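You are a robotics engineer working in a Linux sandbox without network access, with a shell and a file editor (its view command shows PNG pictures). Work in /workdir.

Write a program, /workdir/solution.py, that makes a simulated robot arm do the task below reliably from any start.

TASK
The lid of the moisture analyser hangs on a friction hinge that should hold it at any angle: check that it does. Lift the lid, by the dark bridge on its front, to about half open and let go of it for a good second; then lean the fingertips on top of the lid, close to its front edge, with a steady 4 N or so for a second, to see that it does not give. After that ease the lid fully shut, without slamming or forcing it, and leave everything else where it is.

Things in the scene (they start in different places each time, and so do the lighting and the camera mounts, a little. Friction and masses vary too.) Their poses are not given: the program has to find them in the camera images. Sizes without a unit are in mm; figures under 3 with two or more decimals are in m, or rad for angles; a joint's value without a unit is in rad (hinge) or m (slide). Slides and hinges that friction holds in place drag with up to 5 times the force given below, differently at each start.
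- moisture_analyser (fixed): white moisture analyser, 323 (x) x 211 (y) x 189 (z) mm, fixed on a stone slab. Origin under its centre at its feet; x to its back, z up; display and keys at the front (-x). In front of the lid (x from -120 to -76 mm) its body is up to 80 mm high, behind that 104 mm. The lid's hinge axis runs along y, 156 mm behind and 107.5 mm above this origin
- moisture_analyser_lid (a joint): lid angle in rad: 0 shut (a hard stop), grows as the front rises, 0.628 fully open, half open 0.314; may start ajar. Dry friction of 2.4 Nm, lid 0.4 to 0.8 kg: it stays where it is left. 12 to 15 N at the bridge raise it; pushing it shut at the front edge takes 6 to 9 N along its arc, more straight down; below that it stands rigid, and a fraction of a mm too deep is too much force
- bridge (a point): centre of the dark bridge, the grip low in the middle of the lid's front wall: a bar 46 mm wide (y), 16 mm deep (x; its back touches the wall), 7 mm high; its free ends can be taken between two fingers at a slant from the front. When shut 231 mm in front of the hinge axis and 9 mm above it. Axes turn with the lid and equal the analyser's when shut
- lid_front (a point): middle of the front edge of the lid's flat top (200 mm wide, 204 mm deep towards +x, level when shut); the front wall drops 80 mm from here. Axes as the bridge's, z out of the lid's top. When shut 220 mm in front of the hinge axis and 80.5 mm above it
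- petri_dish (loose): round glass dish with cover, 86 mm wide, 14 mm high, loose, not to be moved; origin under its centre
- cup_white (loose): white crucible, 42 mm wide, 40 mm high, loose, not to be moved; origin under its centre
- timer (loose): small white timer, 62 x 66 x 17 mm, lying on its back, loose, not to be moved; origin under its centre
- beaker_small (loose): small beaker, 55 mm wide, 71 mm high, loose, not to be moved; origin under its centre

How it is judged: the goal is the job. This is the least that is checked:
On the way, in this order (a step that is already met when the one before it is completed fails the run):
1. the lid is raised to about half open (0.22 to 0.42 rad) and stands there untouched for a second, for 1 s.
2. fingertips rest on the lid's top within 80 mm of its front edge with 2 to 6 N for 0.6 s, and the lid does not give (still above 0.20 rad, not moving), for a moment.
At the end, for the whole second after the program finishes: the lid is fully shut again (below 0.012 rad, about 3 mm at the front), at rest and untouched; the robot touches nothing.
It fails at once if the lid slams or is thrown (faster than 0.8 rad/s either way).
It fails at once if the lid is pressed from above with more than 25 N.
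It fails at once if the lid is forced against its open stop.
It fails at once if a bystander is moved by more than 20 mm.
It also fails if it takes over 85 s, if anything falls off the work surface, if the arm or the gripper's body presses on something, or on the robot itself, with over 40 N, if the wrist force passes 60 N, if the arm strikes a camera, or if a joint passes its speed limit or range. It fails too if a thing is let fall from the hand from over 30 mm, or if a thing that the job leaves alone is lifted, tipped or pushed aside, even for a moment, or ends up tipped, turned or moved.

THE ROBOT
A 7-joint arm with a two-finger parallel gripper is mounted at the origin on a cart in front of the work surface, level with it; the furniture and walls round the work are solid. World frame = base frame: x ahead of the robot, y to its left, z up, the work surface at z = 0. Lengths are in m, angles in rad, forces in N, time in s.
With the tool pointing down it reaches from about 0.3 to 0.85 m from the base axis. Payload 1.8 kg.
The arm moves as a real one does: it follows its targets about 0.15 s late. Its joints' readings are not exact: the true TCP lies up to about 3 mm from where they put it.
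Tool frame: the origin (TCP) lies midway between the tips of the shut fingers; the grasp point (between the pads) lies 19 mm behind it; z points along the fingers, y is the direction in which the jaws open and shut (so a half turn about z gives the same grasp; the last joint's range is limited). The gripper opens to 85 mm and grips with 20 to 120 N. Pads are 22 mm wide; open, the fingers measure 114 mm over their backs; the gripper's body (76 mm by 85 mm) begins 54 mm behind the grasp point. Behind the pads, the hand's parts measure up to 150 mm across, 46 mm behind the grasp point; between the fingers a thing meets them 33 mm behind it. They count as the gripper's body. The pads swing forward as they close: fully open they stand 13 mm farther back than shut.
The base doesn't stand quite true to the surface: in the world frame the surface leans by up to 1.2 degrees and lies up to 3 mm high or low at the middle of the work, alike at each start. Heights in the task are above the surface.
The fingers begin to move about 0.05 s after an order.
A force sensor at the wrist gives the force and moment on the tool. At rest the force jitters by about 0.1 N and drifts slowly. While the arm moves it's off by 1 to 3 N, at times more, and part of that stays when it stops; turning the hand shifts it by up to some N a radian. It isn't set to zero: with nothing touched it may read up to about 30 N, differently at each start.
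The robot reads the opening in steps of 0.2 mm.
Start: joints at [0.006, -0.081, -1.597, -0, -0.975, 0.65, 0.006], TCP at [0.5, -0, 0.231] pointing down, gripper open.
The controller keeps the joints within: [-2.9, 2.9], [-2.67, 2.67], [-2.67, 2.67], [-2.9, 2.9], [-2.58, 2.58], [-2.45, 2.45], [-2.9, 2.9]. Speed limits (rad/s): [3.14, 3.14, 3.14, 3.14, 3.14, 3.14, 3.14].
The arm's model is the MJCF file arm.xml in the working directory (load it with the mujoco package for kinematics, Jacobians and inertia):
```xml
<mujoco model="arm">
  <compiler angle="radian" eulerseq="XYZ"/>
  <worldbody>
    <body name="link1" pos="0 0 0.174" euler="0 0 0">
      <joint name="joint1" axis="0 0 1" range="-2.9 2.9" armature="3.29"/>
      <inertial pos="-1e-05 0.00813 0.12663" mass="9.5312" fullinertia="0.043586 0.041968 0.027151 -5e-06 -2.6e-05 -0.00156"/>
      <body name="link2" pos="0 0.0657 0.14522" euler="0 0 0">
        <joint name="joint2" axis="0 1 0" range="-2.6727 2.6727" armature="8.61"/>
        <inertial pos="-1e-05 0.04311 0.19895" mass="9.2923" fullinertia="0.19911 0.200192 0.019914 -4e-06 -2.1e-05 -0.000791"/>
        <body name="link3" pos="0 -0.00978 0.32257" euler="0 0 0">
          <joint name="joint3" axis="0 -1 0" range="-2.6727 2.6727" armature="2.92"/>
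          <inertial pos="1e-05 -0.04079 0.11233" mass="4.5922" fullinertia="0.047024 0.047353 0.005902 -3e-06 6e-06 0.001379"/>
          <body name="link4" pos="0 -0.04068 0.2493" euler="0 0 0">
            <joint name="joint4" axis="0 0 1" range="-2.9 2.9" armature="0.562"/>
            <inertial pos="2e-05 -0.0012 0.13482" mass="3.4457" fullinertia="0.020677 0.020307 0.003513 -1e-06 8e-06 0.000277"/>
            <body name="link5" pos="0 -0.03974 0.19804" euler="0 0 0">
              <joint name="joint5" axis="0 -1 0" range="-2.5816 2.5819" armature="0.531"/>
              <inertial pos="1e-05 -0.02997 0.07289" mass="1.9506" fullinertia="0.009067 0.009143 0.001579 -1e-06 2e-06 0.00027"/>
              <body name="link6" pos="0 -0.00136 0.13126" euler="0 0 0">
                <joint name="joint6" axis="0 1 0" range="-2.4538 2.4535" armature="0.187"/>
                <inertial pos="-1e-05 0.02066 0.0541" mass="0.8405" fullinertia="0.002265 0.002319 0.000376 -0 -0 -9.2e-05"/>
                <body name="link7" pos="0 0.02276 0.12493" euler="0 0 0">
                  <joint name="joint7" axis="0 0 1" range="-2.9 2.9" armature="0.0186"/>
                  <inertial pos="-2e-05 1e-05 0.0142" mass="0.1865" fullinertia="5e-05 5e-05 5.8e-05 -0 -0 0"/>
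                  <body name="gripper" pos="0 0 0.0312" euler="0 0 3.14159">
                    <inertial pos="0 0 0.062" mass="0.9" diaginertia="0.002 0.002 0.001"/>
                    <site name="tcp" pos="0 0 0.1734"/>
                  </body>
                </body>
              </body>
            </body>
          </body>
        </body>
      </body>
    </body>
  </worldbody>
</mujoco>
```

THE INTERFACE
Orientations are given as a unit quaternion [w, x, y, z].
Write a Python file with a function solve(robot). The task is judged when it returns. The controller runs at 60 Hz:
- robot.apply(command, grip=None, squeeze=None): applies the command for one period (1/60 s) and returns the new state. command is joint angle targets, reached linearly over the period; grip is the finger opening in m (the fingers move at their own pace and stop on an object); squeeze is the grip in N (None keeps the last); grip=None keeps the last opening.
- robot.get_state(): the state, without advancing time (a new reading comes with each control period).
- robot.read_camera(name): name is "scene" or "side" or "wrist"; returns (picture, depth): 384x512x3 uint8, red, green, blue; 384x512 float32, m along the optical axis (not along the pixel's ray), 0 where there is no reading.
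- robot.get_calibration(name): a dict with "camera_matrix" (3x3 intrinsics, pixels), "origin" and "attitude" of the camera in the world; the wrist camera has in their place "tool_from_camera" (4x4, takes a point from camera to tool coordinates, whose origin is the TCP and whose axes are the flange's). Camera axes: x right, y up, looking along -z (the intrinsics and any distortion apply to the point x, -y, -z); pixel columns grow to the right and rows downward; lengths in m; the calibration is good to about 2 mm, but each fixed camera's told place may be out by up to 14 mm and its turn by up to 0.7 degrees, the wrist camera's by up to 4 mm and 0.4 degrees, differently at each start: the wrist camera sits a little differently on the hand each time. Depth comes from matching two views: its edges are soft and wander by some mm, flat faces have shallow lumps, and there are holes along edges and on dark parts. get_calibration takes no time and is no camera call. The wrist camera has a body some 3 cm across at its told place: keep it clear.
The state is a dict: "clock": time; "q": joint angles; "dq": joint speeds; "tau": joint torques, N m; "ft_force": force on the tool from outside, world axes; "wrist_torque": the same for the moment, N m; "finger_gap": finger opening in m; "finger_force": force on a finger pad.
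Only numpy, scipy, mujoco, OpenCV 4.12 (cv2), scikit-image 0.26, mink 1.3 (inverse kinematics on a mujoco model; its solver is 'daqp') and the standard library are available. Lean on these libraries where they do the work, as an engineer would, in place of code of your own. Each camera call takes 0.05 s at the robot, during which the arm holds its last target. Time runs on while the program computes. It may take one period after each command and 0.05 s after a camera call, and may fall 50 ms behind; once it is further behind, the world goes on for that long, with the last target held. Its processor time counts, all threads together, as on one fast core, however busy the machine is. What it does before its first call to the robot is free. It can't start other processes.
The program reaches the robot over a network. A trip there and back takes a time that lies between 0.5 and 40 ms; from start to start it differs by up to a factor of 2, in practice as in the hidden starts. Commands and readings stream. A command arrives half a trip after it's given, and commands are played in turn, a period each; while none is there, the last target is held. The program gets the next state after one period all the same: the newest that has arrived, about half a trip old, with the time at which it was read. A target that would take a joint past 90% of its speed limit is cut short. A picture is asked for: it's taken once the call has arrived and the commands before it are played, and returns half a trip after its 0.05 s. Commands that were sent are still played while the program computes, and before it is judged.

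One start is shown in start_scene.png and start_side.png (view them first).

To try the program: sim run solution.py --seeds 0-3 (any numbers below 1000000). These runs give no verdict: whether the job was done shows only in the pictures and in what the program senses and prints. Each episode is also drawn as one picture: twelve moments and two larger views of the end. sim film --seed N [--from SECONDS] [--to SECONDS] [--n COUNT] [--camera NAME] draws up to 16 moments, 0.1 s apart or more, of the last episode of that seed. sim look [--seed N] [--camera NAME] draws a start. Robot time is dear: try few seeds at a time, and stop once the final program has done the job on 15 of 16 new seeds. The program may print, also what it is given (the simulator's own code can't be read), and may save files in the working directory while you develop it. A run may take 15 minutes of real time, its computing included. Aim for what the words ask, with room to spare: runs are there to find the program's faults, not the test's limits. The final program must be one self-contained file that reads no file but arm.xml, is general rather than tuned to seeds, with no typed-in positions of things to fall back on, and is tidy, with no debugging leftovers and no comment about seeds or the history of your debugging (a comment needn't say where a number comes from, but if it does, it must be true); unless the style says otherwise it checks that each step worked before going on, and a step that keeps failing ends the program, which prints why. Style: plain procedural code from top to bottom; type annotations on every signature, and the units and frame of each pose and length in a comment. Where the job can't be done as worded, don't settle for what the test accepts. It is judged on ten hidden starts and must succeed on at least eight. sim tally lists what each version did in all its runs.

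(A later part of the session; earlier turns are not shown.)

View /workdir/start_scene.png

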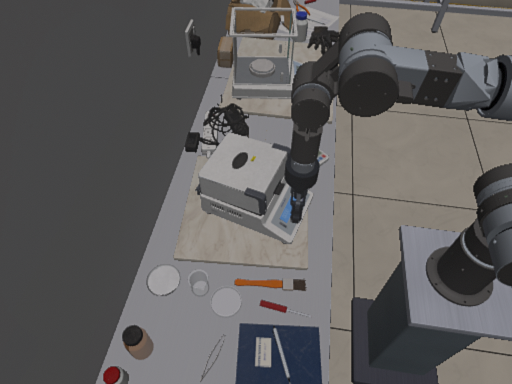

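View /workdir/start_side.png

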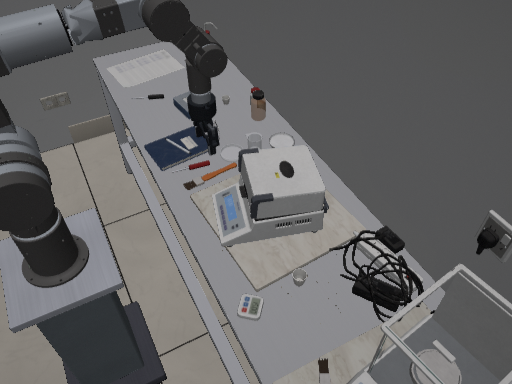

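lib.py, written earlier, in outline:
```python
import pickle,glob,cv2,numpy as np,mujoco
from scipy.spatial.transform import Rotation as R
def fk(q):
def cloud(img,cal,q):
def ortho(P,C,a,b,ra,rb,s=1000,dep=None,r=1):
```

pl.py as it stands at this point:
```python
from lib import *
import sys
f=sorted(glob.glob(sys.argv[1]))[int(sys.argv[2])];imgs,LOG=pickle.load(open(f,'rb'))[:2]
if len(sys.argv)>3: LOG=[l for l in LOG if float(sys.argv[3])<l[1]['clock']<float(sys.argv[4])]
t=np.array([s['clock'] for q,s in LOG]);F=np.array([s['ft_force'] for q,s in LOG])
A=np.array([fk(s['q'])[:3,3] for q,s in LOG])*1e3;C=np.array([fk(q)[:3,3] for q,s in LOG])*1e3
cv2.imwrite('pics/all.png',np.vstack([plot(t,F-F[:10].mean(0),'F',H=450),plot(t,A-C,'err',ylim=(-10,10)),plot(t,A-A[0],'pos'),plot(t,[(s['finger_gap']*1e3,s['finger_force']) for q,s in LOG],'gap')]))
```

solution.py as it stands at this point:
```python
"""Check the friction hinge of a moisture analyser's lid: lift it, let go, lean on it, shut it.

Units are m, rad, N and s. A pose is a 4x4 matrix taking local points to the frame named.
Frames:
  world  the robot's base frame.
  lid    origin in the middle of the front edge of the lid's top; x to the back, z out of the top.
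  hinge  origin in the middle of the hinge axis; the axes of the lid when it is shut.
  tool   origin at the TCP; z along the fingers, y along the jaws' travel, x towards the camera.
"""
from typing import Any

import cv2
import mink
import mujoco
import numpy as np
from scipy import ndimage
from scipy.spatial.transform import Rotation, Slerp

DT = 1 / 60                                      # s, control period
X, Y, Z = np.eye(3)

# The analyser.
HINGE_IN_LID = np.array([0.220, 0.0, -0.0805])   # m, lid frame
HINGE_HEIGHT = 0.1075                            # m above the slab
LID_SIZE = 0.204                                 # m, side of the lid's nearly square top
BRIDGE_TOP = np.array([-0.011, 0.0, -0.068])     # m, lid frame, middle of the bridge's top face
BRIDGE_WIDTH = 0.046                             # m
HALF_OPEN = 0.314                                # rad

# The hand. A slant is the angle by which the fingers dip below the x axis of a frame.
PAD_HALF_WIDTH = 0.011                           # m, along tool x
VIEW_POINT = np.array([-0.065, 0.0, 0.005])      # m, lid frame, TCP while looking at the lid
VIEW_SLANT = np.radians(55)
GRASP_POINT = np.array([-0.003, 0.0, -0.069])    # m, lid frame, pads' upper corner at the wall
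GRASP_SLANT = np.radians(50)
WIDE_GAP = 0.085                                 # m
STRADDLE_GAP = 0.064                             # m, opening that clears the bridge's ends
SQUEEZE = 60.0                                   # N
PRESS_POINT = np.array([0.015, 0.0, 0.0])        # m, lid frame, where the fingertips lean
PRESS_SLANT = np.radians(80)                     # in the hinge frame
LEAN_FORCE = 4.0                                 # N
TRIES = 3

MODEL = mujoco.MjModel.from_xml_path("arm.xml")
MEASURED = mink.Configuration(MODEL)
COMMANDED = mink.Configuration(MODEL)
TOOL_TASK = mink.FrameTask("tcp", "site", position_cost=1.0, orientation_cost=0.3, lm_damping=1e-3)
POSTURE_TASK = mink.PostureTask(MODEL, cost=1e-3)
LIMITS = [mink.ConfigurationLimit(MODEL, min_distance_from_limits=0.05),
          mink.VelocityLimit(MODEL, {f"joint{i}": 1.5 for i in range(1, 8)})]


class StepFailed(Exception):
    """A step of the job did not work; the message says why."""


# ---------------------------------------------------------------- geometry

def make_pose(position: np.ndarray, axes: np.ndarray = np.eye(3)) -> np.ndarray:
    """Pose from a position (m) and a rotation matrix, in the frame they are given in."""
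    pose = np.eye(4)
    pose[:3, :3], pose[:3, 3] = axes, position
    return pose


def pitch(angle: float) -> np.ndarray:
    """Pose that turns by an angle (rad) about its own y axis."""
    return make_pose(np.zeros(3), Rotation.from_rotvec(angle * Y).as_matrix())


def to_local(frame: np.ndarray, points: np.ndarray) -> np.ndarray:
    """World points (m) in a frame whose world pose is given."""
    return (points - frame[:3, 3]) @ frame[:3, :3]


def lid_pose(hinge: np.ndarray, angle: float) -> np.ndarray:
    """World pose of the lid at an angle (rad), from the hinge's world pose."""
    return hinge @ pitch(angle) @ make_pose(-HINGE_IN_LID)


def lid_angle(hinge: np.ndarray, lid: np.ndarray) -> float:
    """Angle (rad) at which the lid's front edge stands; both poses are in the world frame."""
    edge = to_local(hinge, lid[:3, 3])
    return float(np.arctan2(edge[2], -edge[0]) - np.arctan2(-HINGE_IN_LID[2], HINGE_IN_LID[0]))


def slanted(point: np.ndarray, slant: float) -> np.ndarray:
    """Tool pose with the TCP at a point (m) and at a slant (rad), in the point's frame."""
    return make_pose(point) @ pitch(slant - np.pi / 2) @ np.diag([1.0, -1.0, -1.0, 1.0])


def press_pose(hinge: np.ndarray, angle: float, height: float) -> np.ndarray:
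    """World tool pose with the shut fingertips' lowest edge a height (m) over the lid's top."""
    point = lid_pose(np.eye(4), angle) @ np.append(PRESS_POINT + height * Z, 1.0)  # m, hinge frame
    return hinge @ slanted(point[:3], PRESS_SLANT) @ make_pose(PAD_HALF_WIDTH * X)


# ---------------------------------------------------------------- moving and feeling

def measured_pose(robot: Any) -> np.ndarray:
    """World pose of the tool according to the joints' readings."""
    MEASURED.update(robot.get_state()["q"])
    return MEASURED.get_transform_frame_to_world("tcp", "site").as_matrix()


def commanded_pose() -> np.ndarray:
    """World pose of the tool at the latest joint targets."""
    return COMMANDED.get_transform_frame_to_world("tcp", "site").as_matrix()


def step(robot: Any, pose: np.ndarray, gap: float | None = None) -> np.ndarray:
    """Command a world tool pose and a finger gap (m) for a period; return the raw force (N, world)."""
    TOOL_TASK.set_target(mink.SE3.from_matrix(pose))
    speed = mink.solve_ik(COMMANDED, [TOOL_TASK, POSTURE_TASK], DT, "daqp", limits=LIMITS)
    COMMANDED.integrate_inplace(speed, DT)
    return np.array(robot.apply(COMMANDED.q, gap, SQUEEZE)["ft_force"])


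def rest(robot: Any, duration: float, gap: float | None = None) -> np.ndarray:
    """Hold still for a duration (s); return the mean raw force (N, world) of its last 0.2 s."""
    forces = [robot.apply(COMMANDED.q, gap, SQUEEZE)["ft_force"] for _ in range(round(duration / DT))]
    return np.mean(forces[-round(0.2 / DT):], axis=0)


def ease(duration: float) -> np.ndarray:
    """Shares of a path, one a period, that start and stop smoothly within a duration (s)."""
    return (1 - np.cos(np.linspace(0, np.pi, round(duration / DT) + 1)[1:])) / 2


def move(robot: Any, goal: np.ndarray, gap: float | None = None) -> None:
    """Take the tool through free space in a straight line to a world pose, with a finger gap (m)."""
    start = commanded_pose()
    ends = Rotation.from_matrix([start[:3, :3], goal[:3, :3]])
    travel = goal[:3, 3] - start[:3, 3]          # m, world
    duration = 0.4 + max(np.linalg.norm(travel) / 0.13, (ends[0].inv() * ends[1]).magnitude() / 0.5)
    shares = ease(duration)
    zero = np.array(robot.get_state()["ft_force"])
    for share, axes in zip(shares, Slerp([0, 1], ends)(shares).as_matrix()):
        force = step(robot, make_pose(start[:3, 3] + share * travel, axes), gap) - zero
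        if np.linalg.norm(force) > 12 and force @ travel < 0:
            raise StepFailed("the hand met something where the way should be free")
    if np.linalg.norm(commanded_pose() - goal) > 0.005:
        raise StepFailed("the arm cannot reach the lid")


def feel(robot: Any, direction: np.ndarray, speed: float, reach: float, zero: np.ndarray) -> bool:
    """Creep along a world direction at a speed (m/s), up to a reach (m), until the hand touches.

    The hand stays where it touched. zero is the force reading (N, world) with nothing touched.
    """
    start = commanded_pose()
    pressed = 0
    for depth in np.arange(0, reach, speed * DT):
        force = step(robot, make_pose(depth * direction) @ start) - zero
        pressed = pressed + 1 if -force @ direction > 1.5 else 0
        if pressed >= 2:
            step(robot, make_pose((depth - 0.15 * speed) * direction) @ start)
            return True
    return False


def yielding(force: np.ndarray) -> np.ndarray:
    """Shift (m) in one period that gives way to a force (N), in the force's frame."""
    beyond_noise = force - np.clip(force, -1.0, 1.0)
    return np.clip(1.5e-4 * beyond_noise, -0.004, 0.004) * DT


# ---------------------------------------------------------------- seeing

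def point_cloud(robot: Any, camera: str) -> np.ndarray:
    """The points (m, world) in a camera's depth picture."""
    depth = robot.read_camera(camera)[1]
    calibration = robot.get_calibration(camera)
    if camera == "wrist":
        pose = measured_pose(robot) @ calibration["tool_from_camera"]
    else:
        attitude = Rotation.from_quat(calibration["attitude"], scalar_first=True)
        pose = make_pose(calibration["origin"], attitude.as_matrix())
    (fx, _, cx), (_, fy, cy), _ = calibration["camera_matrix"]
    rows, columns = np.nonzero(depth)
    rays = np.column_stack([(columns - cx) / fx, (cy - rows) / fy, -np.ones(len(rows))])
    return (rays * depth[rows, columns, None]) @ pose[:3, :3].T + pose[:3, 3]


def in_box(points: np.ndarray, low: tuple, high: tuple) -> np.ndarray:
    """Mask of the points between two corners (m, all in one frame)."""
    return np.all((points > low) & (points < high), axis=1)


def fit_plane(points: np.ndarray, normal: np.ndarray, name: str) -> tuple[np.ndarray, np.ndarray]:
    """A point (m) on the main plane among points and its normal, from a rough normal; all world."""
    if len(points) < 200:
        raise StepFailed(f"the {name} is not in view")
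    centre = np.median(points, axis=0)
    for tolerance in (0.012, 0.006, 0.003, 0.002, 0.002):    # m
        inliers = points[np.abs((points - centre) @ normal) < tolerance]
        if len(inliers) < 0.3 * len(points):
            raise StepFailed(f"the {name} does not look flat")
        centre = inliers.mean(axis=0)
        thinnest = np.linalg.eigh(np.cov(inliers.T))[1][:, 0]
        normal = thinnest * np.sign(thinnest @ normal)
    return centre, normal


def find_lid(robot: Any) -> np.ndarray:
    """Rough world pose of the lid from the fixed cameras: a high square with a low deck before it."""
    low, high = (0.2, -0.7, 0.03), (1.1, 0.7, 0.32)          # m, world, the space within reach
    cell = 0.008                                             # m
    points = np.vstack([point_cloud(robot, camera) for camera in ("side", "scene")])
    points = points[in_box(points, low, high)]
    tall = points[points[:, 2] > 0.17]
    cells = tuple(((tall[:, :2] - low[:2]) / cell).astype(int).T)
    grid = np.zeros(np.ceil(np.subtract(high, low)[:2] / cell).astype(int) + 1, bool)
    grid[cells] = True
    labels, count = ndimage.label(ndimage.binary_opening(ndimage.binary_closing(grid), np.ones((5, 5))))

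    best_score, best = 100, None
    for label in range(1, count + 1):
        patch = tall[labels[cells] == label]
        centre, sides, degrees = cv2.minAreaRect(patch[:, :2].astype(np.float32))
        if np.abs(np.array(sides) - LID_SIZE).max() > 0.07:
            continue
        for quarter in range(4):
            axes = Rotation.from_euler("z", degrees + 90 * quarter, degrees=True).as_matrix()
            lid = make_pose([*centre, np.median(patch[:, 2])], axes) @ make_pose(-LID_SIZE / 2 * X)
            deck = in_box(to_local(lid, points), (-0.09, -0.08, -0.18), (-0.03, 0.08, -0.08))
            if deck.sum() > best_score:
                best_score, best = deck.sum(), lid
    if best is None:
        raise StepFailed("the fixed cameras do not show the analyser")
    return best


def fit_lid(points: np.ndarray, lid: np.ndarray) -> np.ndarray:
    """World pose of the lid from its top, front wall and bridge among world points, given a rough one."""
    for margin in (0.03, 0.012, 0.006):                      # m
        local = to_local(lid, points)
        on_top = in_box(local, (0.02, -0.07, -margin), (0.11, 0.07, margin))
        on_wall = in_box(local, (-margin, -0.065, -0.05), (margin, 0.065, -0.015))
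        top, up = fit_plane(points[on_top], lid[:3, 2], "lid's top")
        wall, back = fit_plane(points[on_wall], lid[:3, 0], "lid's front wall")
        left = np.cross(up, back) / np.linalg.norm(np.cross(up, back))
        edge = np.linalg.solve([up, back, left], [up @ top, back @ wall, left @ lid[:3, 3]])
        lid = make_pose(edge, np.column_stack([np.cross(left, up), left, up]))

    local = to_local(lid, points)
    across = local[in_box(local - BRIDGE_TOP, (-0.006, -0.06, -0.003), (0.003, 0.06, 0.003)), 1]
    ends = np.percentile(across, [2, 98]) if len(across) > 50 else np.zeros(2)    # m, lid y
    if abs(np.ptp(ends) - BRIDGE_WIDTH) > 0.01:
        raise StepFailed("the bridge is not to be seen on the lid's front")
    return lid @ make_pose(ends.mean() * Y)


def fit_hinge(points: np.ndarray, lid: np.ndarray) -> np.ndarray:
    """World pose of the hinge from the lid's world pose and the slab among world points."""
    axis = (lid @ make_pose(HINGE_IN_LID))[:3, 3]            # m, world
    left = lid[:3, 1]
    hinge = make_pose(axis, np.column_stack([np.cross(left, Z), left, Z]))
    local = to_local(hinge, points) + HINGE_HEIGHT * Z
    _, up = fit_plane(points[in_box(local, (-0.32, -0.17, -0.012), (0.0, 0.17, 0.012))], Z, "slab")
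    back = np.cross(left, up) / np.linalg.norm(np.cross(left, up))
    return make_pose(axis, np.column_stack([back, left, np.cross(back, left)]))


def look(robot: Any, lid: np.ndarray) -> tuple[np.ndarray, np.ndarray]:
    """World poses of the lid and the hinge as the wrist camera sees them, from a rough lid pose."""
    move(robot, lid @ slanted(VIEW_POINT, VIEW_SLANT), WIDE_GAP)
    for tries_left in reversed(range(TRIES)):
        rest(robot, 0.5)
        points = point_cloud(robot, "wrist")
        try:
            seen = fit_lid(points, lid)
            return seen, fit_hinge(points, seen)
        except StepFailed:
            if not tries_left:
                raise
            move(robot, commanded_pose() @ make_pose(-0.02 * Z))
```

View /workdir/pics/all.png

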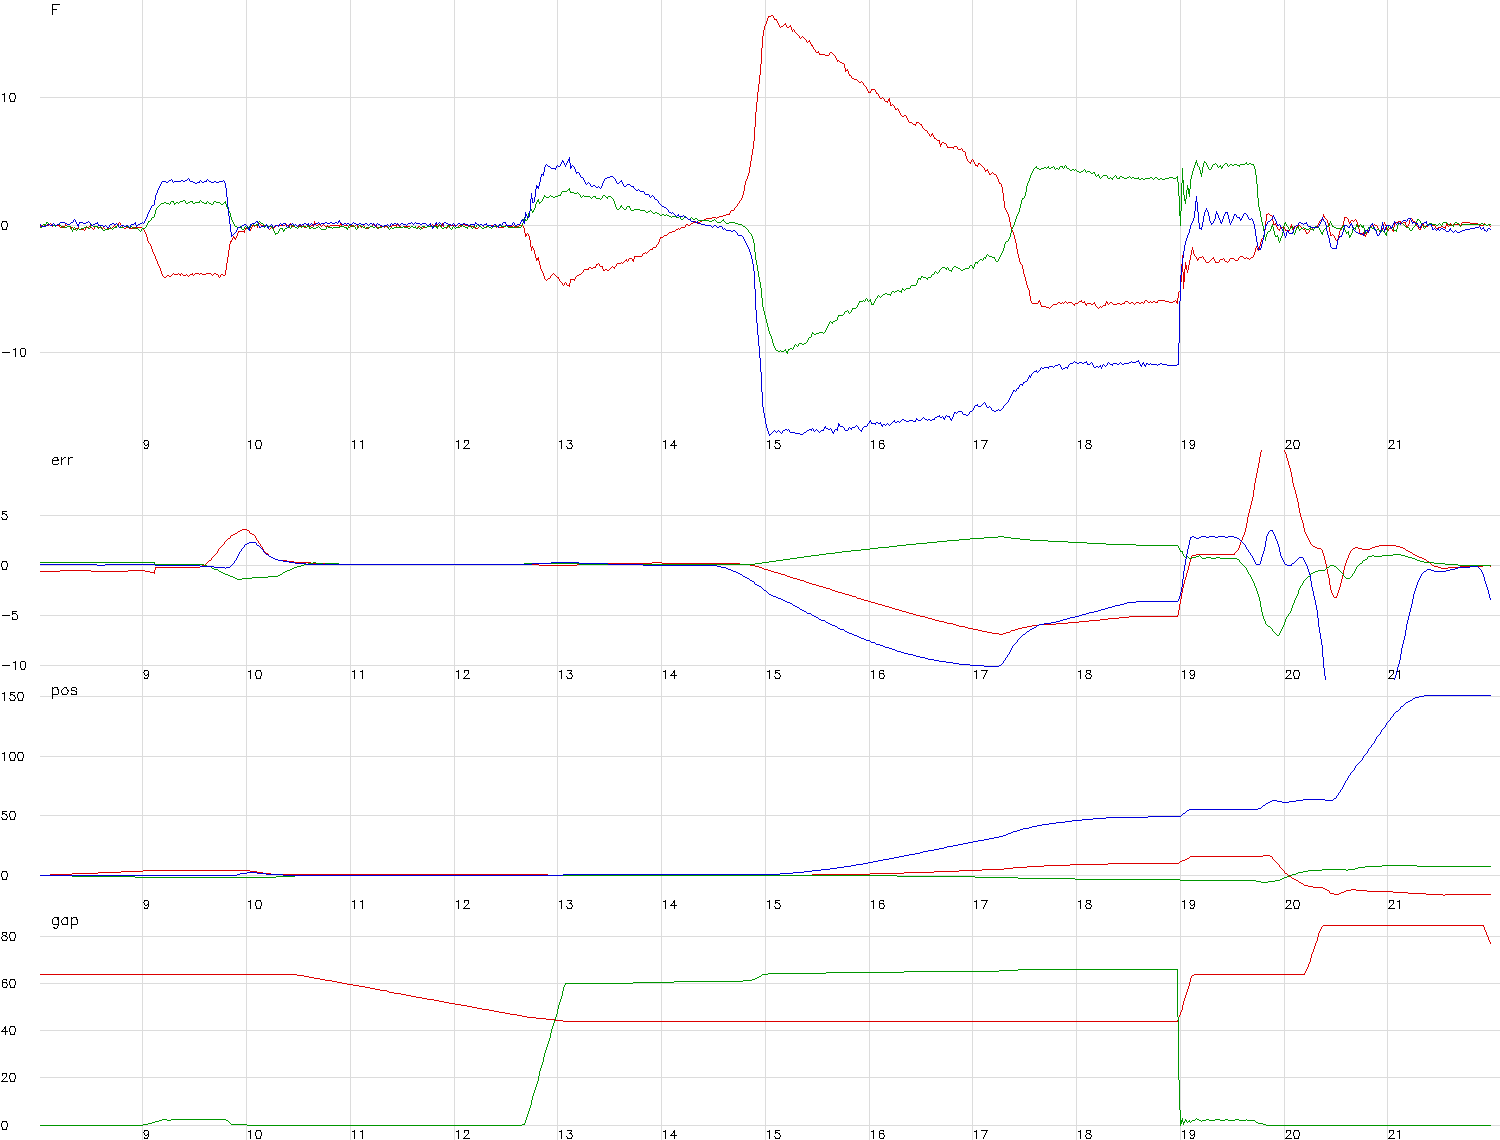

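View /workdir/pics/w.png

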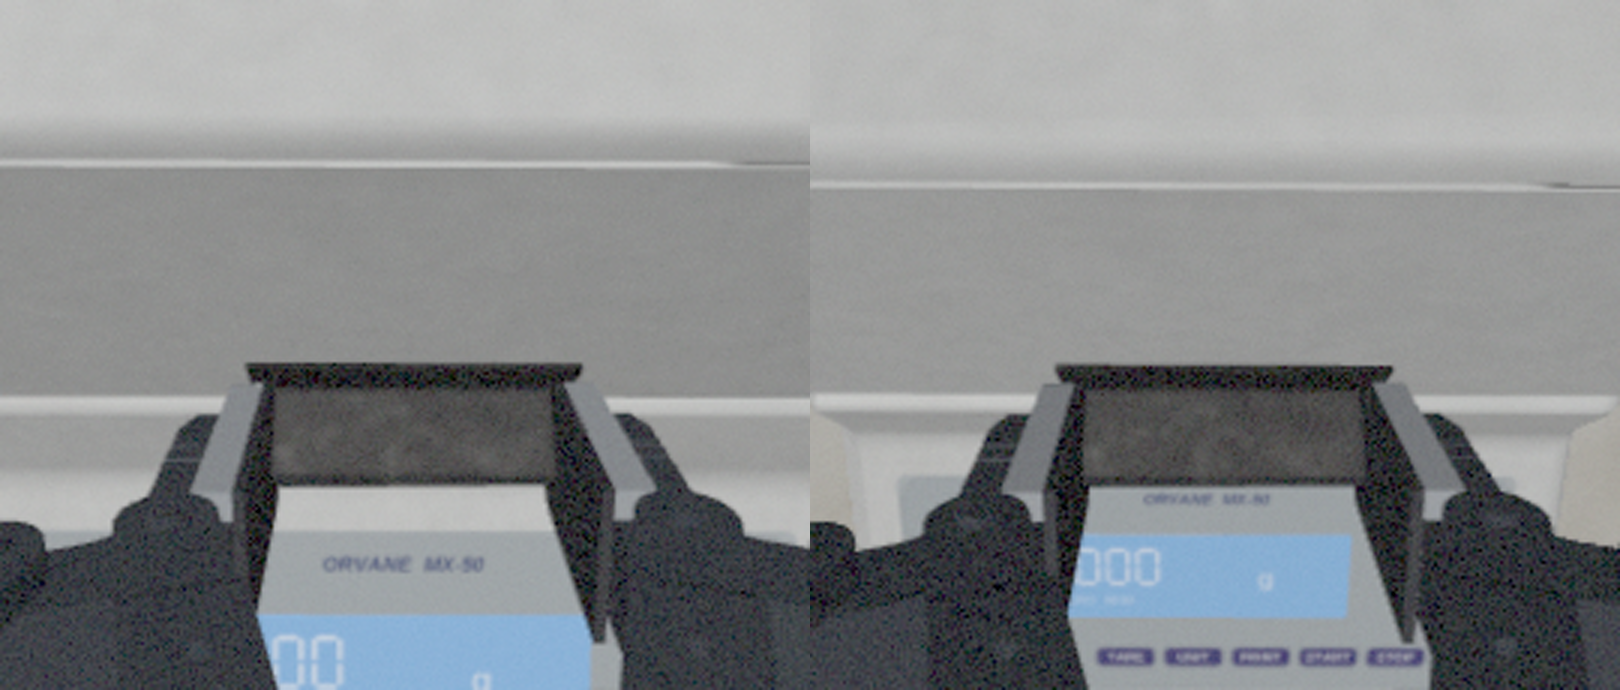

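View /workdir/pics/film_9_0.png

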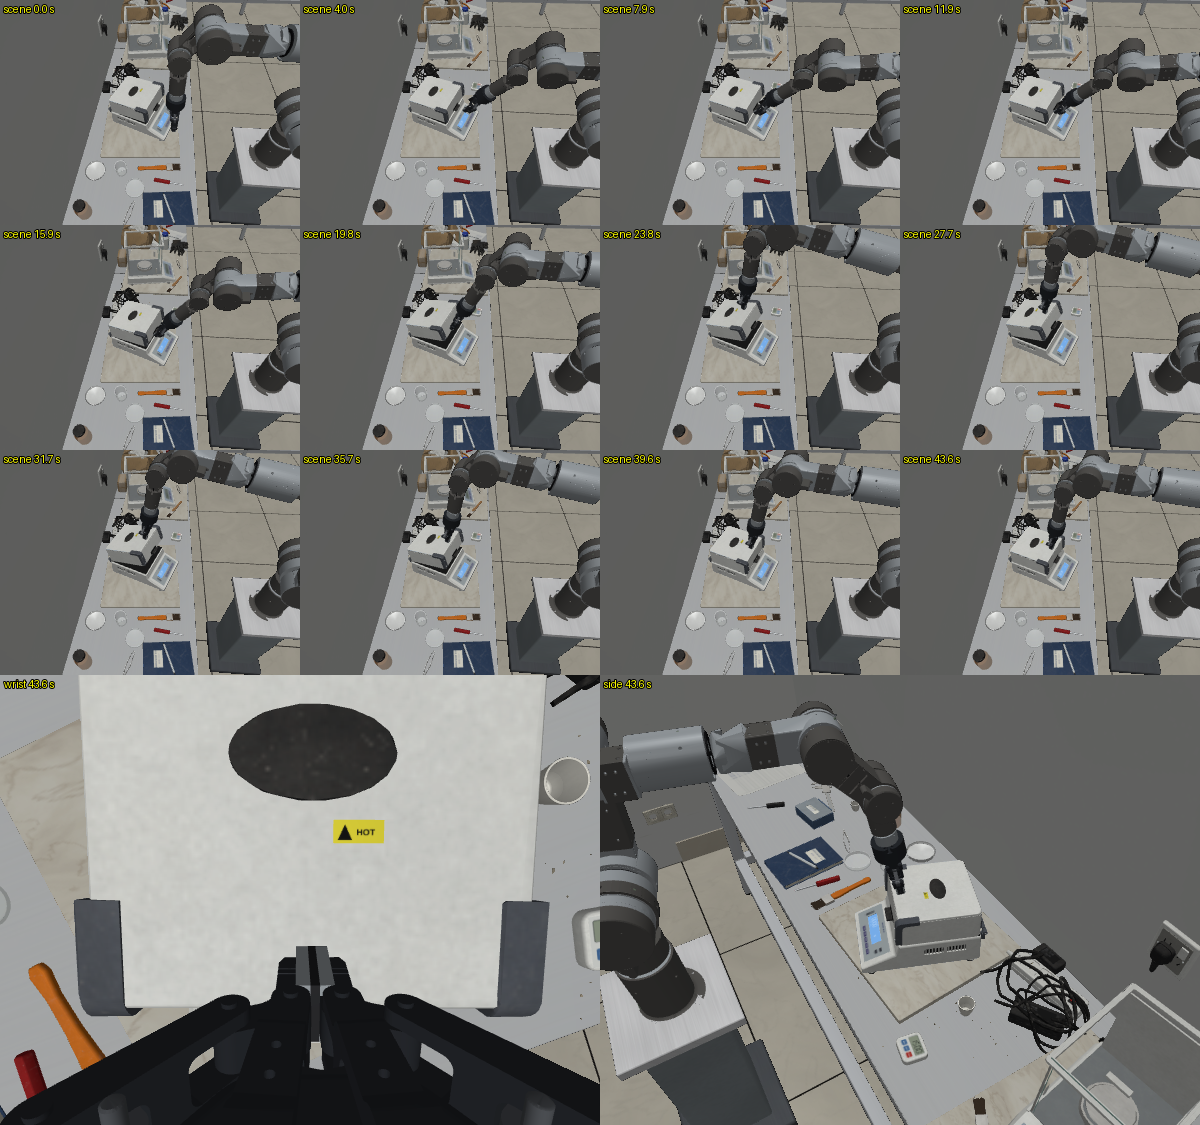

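```bash
cd /workdir; cat > pj.py <<'E'
from lib import *
import sys
f=sorted(glob.glob(sys.argv[1]))[int(sys.argv[2])];imgs,LOG=pickle.load(open(f,'rb'))[:2]
LOG=[l for l in LOG if float(sys.argv[3])<l[1]['clock']<float(sys.argv[4])]
t=np.array([s['clock'] for q,s in LOG]);Q=np.array([s['q'] for q,s in LOG]);C=np.array([q for q,s in LOG]);tau=np.array([s['tau'] for q,s in LOG]);W=np.array([s['wrist_torque'] for q,s in LOG]);F=np.array([s['ft_force'] for q,s in LOG])
E=(Q[9:]-C[:-9])*1e3
cv2.imwrite('pics/all.png',np.vstack([plot(t[9:],E,'qerr r g b k m y c',H=400),plot(t,Q-Q[0],'q',H=300),plot(t,tau-tau[0],'tau',H=300),plot(t,W-W[0],'M'),plot(t,F-F[0],'F')]))
print(Q[0],Q[-1])
E
python pj.py 'data/e2_*' -1 12 44
```

View /workdir/pics/all.png

```text
[-0.14095834 -0.35179165 -2.16802192 -0.20306178 -0.69303327  0.03883721
  0.33168651] [-0.22899496  0.10396413 -1.49219246 -0.03022216 -0.81741312  0.56658679
  0.1388182 ]
```

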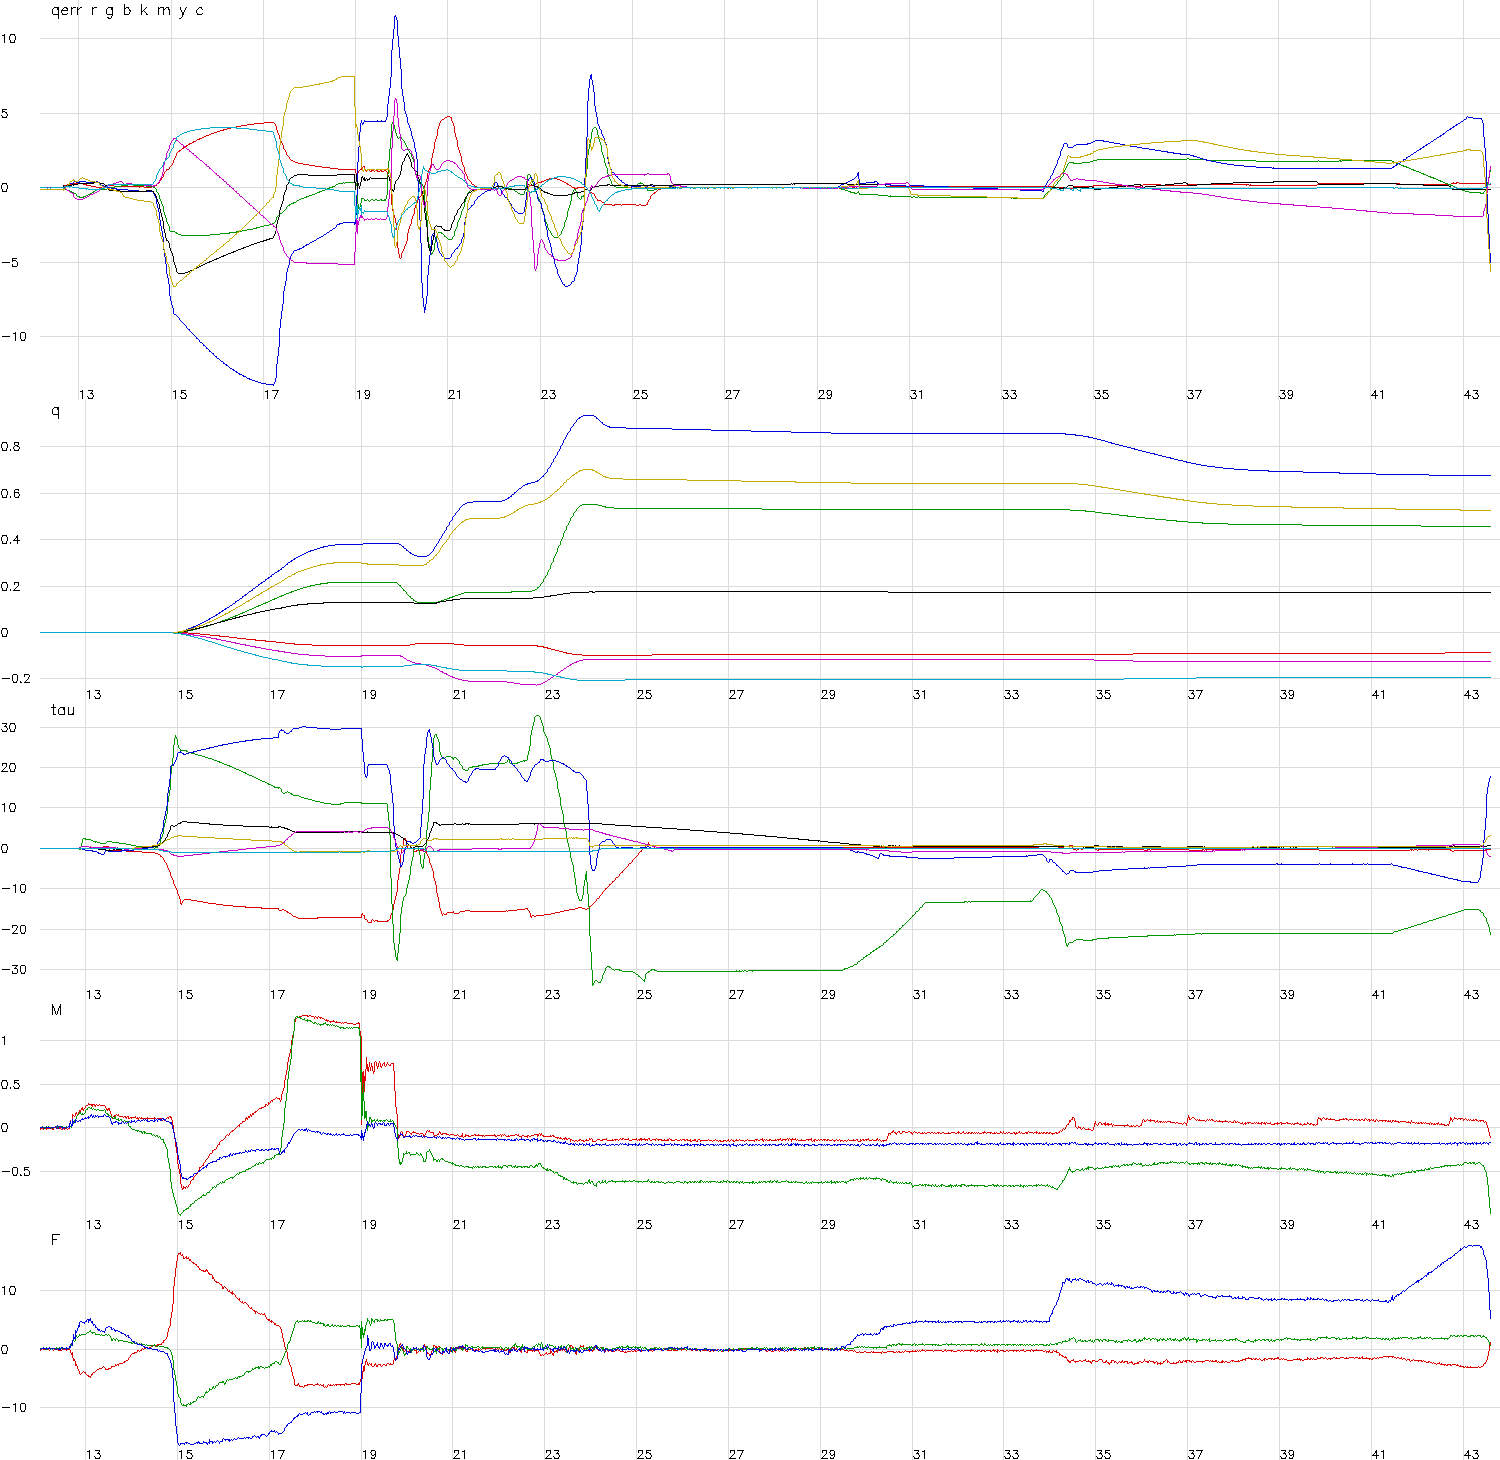

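```bash
cd /workdir; python - <<'E'
s=open('part1.py').read()
s=s.replace("1.5e-4 * beyond_noise, -0.004, 0.004","3e-4 * beyond_noise, -0.006, 0.006")
s=s.replace('''def feel(robot''','''def back_off(robot: Any, shift: np.ndarray) -> None:
    """Draw the hand away from what it touches by a short shift (m, world)."""
    start = commanded_pose()
    for share in ease(0.4 + np.linalg.norm(shift) / 0.05):
        step(robot, make_pose(share * shift) @ start)


def feel(robot''')
s=s.replace('''# ---------------------------------------------------------------- seeing''','''def relax(robot: Any, gaps: np.ndarray, zero: np.ndarray) -> None:
    """Give way to any force beyond the zero (N, world) while commanding one finger gap (m) a period."""
    pose = commanded_pose()
    for gap in gaps:
        pose = make_pose(yielding(step(robot, pose, gap) - zero)) @ pose


# ---------------------------------------------------------------- seeing''')
s+='''

# ---------------------------------------------------------------- the job

def grasp_bridge(robot: Any, lid: np.ndarray) -> np.ndarray:
    """Take the bridge's ends, given the lid's world pose; return the force zero (N, world)."""
    back = lid[:3, 0]
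    grasp = lid @ slanted(GRASP_POINT, GRASP_SLANT) @ make_pose(-PAD_HALF_WIDTH * X)
    move(robot, make_pose(-0.025 * back) @ grasp, STRADDLE_GAP)
    move(robot, make_pose(-0.004 * back) @ grasp)
    if not feel(robot, back, 0.004, 0.024, rest(robot, 0.5)):
        raise StepFailed("the fingertips did not find the lid's front wall")
    back_off(robot, -0.004 * back)               # the pads swing forward as they close
    zero = rest(robot, 0.5)
    relax(robot, np.linspace(STRADDLE_GAP, BRIDGE_WIDTH - 0.006, round(2.5 / DT)), zero)
    relax(robot, np.zeros(round(0.6 / DT)), zero)
    gap = robot.get_state()["finger_gap"]
    if abs(gap - BRIDGE_WIDTH) > 0.005:
        raise StepFailed(f"the fingers closed to {gap * 1000:.0f} mm, which is not the bridge's width")
    return zero


def swing_lid(robot: Any, hinge: np.ndarray, start: float, goal: float, zero: np.ndarray) -> None:
    """Turn the held lid between two angles (rad) about the hinge (world pose), then take the load off."""
    hand = np.linalg.inv(lid_pose(hinge, start)) @ commanded_pose()    # tool pose, lid frame
    for share in ease(1.0 + abs(goal - start) / 0.07):
        lid = lid_pose(hinge, start + share * (goal - start))
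        force = (step(robot, lid @ hand) - zero) @ lid[:3, :3]         # N, lid frame
        if np.linalg.norm(force) > 48:
            relax(robot, np.zeros(round(2.0 / DT)), zero)
            raise StepFailed("the lid takes too much force to lift")
        hand = make_pose(yielding(force) * (X + Y)) @ hand             # give way across the arc only
    relax(robot, np.zeros(round(2.0 / DT)), zero)


def let_go(robot: Any) -> None:
    """Open the fingers and draw them back along their length."""
    rest(robot, 0.4, STRADDLE_GAP)
    back_off(robot, -0.03 * commanded_pose()[:3, 2])


def raise_lid(robot: Any, hinge: np.ndarray, lid: np.ndarray) -> np.ndarray:
    """Lift the lid to half open and let go; return its pose. All poses are in the world frame."""
    for _ in range(TRIES):
        try:
            zero = grasp_bridge(robot, lid)
            swing_lid(robot, hinge, lid_angle(hinge, lid), HALF_OPEN, zero)
            trouble = "the lid did not stay half open"
        except StepFailed as error:
            trouble = str(error)
        held_at = (measured_pose(robot) @ make_pose(PAD_HALF_WIDTH * X))[:3, 3]    # m, world
        let_go(robot)
        lid, _ = look(robot, lid_pose(hinge, bridge_angle(hinge, held_at)))
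        if abs(lid_angle(hinge, lid) - HALF_OPEN) < 0.06:
            return lid
        print(f"Lifting went wrong: {trouble} (it is at {lid_angle(hinge, lid):.3f} rad).")
    raise StepFailed(trouble)


def check_it_stays(robot: Any, hinge: np.ndarray, lid: np.ndarray) -> float:
    """Watch the untouched lid and return its angle (rad); the poses are in the world frame."""
    before = lid_angle(hinge, lid)
    rest(robot, 1.0)
    after = lid_angle(hinge, look(robot, lid)[0])
    if abs(after - before) > 0.01:
        raise StepFailed(f"the hinge does not hold: the lid sank from {before:.3f} to {after:.3f} rad")
    print(f"Left alone, the lid stays up: {before:.3f} rad, then {after:.3f} rad.")
    return after


def touch_top(robot: Any, hinge: np.ndarray, angle: float) -> np.ndarray:
    """Set the shut fingertips on the lid, at an angle (rad); return the force zero (N, world)."""
    lid = lid_pose(hinge, angle)
    move(robot, lid @ slanted(VIEW_POINT + 0.04 * Z, VIEW_SLANT), 0.0)
    move(robot, press_pose(hinge, angle, 0.03))
    move(robot, press_pose(hinge, angle, 0.007))
    zero = rest(robot, 0.6)
    if not feel(robot, -lid[:3, 2], 0.002, 0.018, zero):
        raise StepFailed("the fingertips did not find the lid's top")
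    return zero


def lean(robot: Any, up: np.ndarray, zero: np.ndarray) -> None:
    """Lean steadily on the touched lid, whose top has the world normal up, and see that it holds."""
    pose = commanded_pose()
    touched_at = measured_pose(robot)[:3, 3] @ up            # m along the normal
    steady = []                                              # N, unbroken run of forces near the aim
    for _ in range(round(8.0 / DT)):
        force = (step(robot, pose) - zero) @ up
        pose = make_pose(1.2e-4 * (force - LEAN_FORCE) * DT * up) @ pose
        steady = steady + [force] if abs(force - LEAN_FORCE) < 0.8 else []
        sunk = touched_at - measured_pose(robot)[:3, 3] @ up
        if sunk > 0.002:
            raise StepFailed(f"the hinge does not hold: the lid gave way under {force:.1f} N")
        if len(steady) * DT >= 1.3:
            print(f"Under {np.mean(steady):.1f} N the lid holds: the fingertips sank {sunk * 1000:.1f} mm.")
            return
    raise StepFailed("the force on the lid would not settle")


def push_to_stop(robot: Any, hinge: np.ndarray, start: float, zero: np.ndarray) -> None:
    """Push the touched lid along its arc from an angle (rad) until the force rises above its drag."""
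    offset = commanded_pose() - press_pose(hinge, start, 0.0)
    height = offset[:3, 3] @ lid_pose(hinge, start)[:3, 2]   # m, where the touch found the top
    window = round(2.5 / DT)
    angle, forces = start, []
    while angle > -0.05:
        speed = np.clip(min(angle - 0.02, 0.01 + 2 * (start - angle)), 0.01, 0.08)    # rad/s
        angle -= speed * DT
        forces.append((step(robot, press_pose(hinge, angle, height)) - zero) @ lid_pose(hinge, angle)[:3, 2])
        drag = np.median(forces[-window:])
        at_stop = angle < 0.02 and len(forces) > window and np.mean(forces[-4:]) > drag + 2.5
        if at_stop or forces[-1] > 20:
            break
    back_off(robot, 0.03 * lid_pose(hinge, angle)[:3, 2])


def shut_lid(robot: Any, hinge: np.ndarray, angle: float, zero: np.ndarray) -> None:
    """Ease the touched lid shut from an angle (rad), draw back and see that it is shut."""
    for tries_left in reversed(range(TRIES)):
        push_to_stop(robot, hinge, angle, zero)
        tip = (commanded_pose() @ make_pose(-PAD_HALF_WIDTH * X))[:3, 3]           # m, world
        lid = lid_pose(hinge, angle_of(hinge, tip, PRESS_POINT + 0.03 * Z))
        move(robot, lid @ slanted(VIEW_POINT + 0.04 * Z, VIEW_SLANT))
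        lid, hinge = look(robot, lid)
        angle = lid_angle(hinge, lid)
        if angle < 0.008:
            print(f"The lid is shut: {angle:.3f} rad.")
            return
        print(f"The lid is still ajar: {angle:.3f} rad.")
        if tries_left:
            zero = touch_top(robot, hinge, angle)
    raise StepFailed("the lid does not shut under a gentle push")


def solve(robot: Any) -> None:
    """Find the lid, lift it, watch it, lean on it and shut it."""
    joints = robot.get_state()["q"]
    COMMANDED.update(joints)
    POSTURE_TASK.set_target(joints)
    try:
        lid = find_lid(robot)
        above_view = lid @ slanted(VIEW_POINT + 0.06 * Z, VIEW_SLANT)
        move(robot, make_pose((above_view - commanded_pose())[2, 3] * Z) @ commanded_pose())
        move(robot, above_view)
        lid, hinge = look(robot, lid)
        print(f"The lid starts at {lid_angle(hinge, lid):.3f} rad.")

        lid = raise_lid(robot, hinge, lid)
        angle = check_it_stays(robot, hinge, lid)
        zero = touch_top(robot, hinge, angle)
        lean(robot, lid[:3, 2], zero)
        shut_lid(robot, hinge, angle, zero)
    except StepFailed as error:
        print(f"Stopped: {error}.")
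        let_go(robot)
    rest(robot, 0.3)
'''
a=s.index('def lid_angle');b=s.index('def slanted')
s=s[:a]+'''def angle_of(hinge: np.ndarray, point: np.ndarray, on_lid: np.ndarray) -> float:
    """Lid angle (rad) that brings a place on the lid (m, lid frame) round to a point (m, world)."""
    now, shut = to_local(hinge, point), on_lid - HINGE_IN_LID          # m, hinge frame
    return float(np.arctan2(now[2], -now[0]) - np.arctan2(shut[2], -shut[0]))


def lid_angle(hinge: np.ndarray, lid: np.ndarray) -> float:
    """Angle (rad) at which the lid's front edge stands; both poses are in the world frame."""
    return angle_of(hinge, lid[:3, 3], np.zeros(3))


'''+s[b:]
s=s.replace("bridge_angle(hinge, held_at)","angle_of(hinge, held_at, GRASP_POINT)")
open('solution.py','w').write(s)
E
cat > wrap.txt <<'E'


import pickle,time
class Rec:
    def __init__(s,r): s.r=r;s.log=[];s.imgs=[];s.marks=[]
    def apply(s,q,g=None,sq=None):
        st=s.r.apply(q,g,sq);s.log.append((np.array(q),st));return st
    def get_state(s): return s.r.get_state()
    def get_calibration(s,n): return s.r.get_calibration(n)
    def read_camera(s,n):
        im=s.r.read_camera(n);s.imgs.append((im,s.r.get_calibration(n),s.r.get_state()['q']));return im
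def _w(name):
    f=globals()[name]
    def g(robot,*a):
        i=len(robot.log);p=commanded_pose()[:3,3].copy();r=f(robot,*a);L=robot.log[i:];robot.marks.append((name,i,len(robot.log),a,r))
        F=np.array([s['ft_force'] for q,s in L]);t=round(L[-1][1]['clock'],1)
        if name=='feel': print(' ',t,name,'mm',round(1e3*np.linalg.norm(commanded_pose()[:3,3]-p),1))
        elif name=='look': print(' ',t,name,r[0][:3,3].round(3),'yaw',round(np.arctan2(r[0][1,0],r[0][0,0]),2),'own angle',round(lid_angle(r[1],r[0]),4))
        else:
            n=np.linalg.norm(F-a[-1],axis=1);print(' ',t,name,'peak %.1f median %.1f last %.1f'%(n.max(),np.median(n),n[-1]))
        return r
    globals()[name]=g
for _n in ('feel','look','relax','swing_lid','lean','push_to_stop'): _w(_n)
_solve=solve
def solve(robot):
    r=Rec(robot)
    try: _solve(r)
    finally: pickle.dump((r.imgs,r.log,r.marks),open(f'data/d_{time.time_ns()}.pkl','wb'))
E
cat solution.py wrap.txt > dev.py; sim run dev.py --seeds 0-3; python pl.py 'data/d_*' -1
```

View /workdir/pics/all.png

```text
seed 0: ran (48.48 s, 0.26 s of it while the program computed)
  peaks (forces smoothed over 0.04 s; joint_speed as a share of its limit): {'wrist_N': 22.8, 'joint_speed': 0.28}
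  printed:
      4.2 look [ 0.583 -0.15   0.222] yaw -0.37 own angle 0.0717
    The lid starts at 0.072 rad.
      10.0 feel mm 14.0
      13.5 relax peak 7.1 median 0.4 last 4.7
      14.1 relax peak 4.7 median 3.4 last 2.5
      20.6 relax peak 13.3 median 12.9 last 10.1
      20.6 swing_lid peak 23.1 median 13.3 last 10.1
      23.4 look [ 0.609 -0.16   0.265] yaw -0.37 own angle 0.2842
      25.4 look [ 0.609 -0.159  0.265] yaw -0.37 own angle 0.2839
    Left alone, the lid stays up: 0.291 rad, then 0.291 rad.
      33.4 feel mm 9.3
    Under 4.0 N the lid holds: the fingertips sank 0.1 mm.
      35.3 lean peak 5.1 median 4.2 last 5.0
      44.2 push_to_stop peak 13.5 median 10.3 last 0.2
      46.7 look [ 0.577 -0.148  0.206] yaw -0.37 own angle -0.0041
    The lid is shut: -0.004 rad.
seed 1: ran (48.9 s, 0.23 s of it while the program computed)
  peaks (forces smoothed over 0.04 s; joint_speed as a share of its limit): {'wrist_N': 22.84, 'joint_speed': 0.28}
  printed:
      3.9 look [ 0.571 -0.088  0.212] yaw 0.0 own angle 0.029
    The lid starts at 0.029 rad.
      9.5 feel mm 13.3
      13.0 relax peak 8.0 median 0.3 last 5.0
      13.6 relax peak 5.7 median 5.1 last 5.0
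      20.7 relax peak 12.3 median 12.0 last 9.8
      20.7 swing_lid peak 23.1 median 12.4 last 9.8
      23.5 look [ 0.601 -0.087  0.264] yaw -0.0 own angle 0.2731
      25.6 look [ 0.601 -0.087  0.264] yaw 0.0 own angle 0.2708
    Left alone, the lid stays up: 0.286 rad, then 0.285 rad.
      33.6 feel mm 9.7
    Under 4.3 N the lid holds: the fingertips sank 0.1 mm.
      35.5 lean peak 5.3 median 4.8 last 5.3
      44.6 push_to_stop peak 14.9 median 12.1 last 0.2
      47.1 look [ 0.569 -0.087  0.206] yaw 0.0 own angle -0.0054
    The lid is shut: -0.005 rad.
seed 2: ran (42.87 s, 0.18 s of it while the program computed)
  peaks (forces smoothed over 0.04 s; joint_speed as a share of its limit): {'wrist_N': 20.01, 'joint_speed': 0.2}
  printed:
      3.9 look [ 0.586 -0.156  0.217] yaw -0.2 own angle 0.0617
    The lid starts at 0.062 rad.
      9.4 feel mm 12.7
      12.9 relax peak 9.0 median 0.3 last 5.2
      13.5 relax peak 5.2 median 5.1 last 5.1
      20.1 relax peak 11.7 median 11.2 last 9.6
      20.1 swing_lid peak 20.4 median 11.9 last 9.6
      22.9 look [ 0.613 -0.161  0.263] yaw -0.2 own angle 0.2879
      25.0 look [ 0.612 -0.161  0.263] yaw -0.2 own angle 0.2874
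    Left alone, the lid stays up: 0.292 rad, then 0.292 rad.
      31.8 feel mm 7.1
    Stopped: the force on the lid would not settle.
seed 3: ran (50.27 s, 0.23 s of it while the program computed)
  peaks (forces smoothed over 0.04 s; joint_speed as a share of its limit): {'wrist_N': 25.14, 'joint_speed': 0.28}
  printed:
      3.9 look [ 0.554 -0.168  0.21 ] yaw -0.14 own angle 0.0053
    The lid starts at 0.005 rad.
      9.2 feel mm 11.7
      12.7 relax peak 8.5 median 0.3 last 3.0
      13.3 relax peak 3.0 median 1.4 last 1.3
      20.7 relax peak 12.5 median 12.2 last 9.8
      20.7 swing_lid peak 25.3 median 12.6 last 9.8
      23.5 look [ 0.587 -0.171  0.267] yaw -0.14 own angle 0.289
      25.6 look [ 0.587 -0.171  0.267] yaw -0.14 own angle 0.2876
    Left alone, the lid stays up: 0.290 rad, then 0.290 rad.
      34.4 feel mm 11.0
    Under 4.6 N the lid holds: the fingertips sank 0.1 mm.
      37.2 lean peak 5.4 median 4.9 last 5.2
      46.0 push_to_stop peak 16.5 median 13.4 last 0.3
      48.5 look [ 0.553 -0.167  0.208] yaw -0.14 own angle -0.0044
    The lid is shut: -0.004 rad.
seed 0 drawn, picture: /workdir/pics/film_13_0.png
seed 1 drawn, picture: /workdir/pics/film_13_1.png
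seed 2 drawn, picture: /workdir/pics/film_13_2.png
seed 3 drawn, picture: /workdir/pics/film_13_3.png
4 run
```

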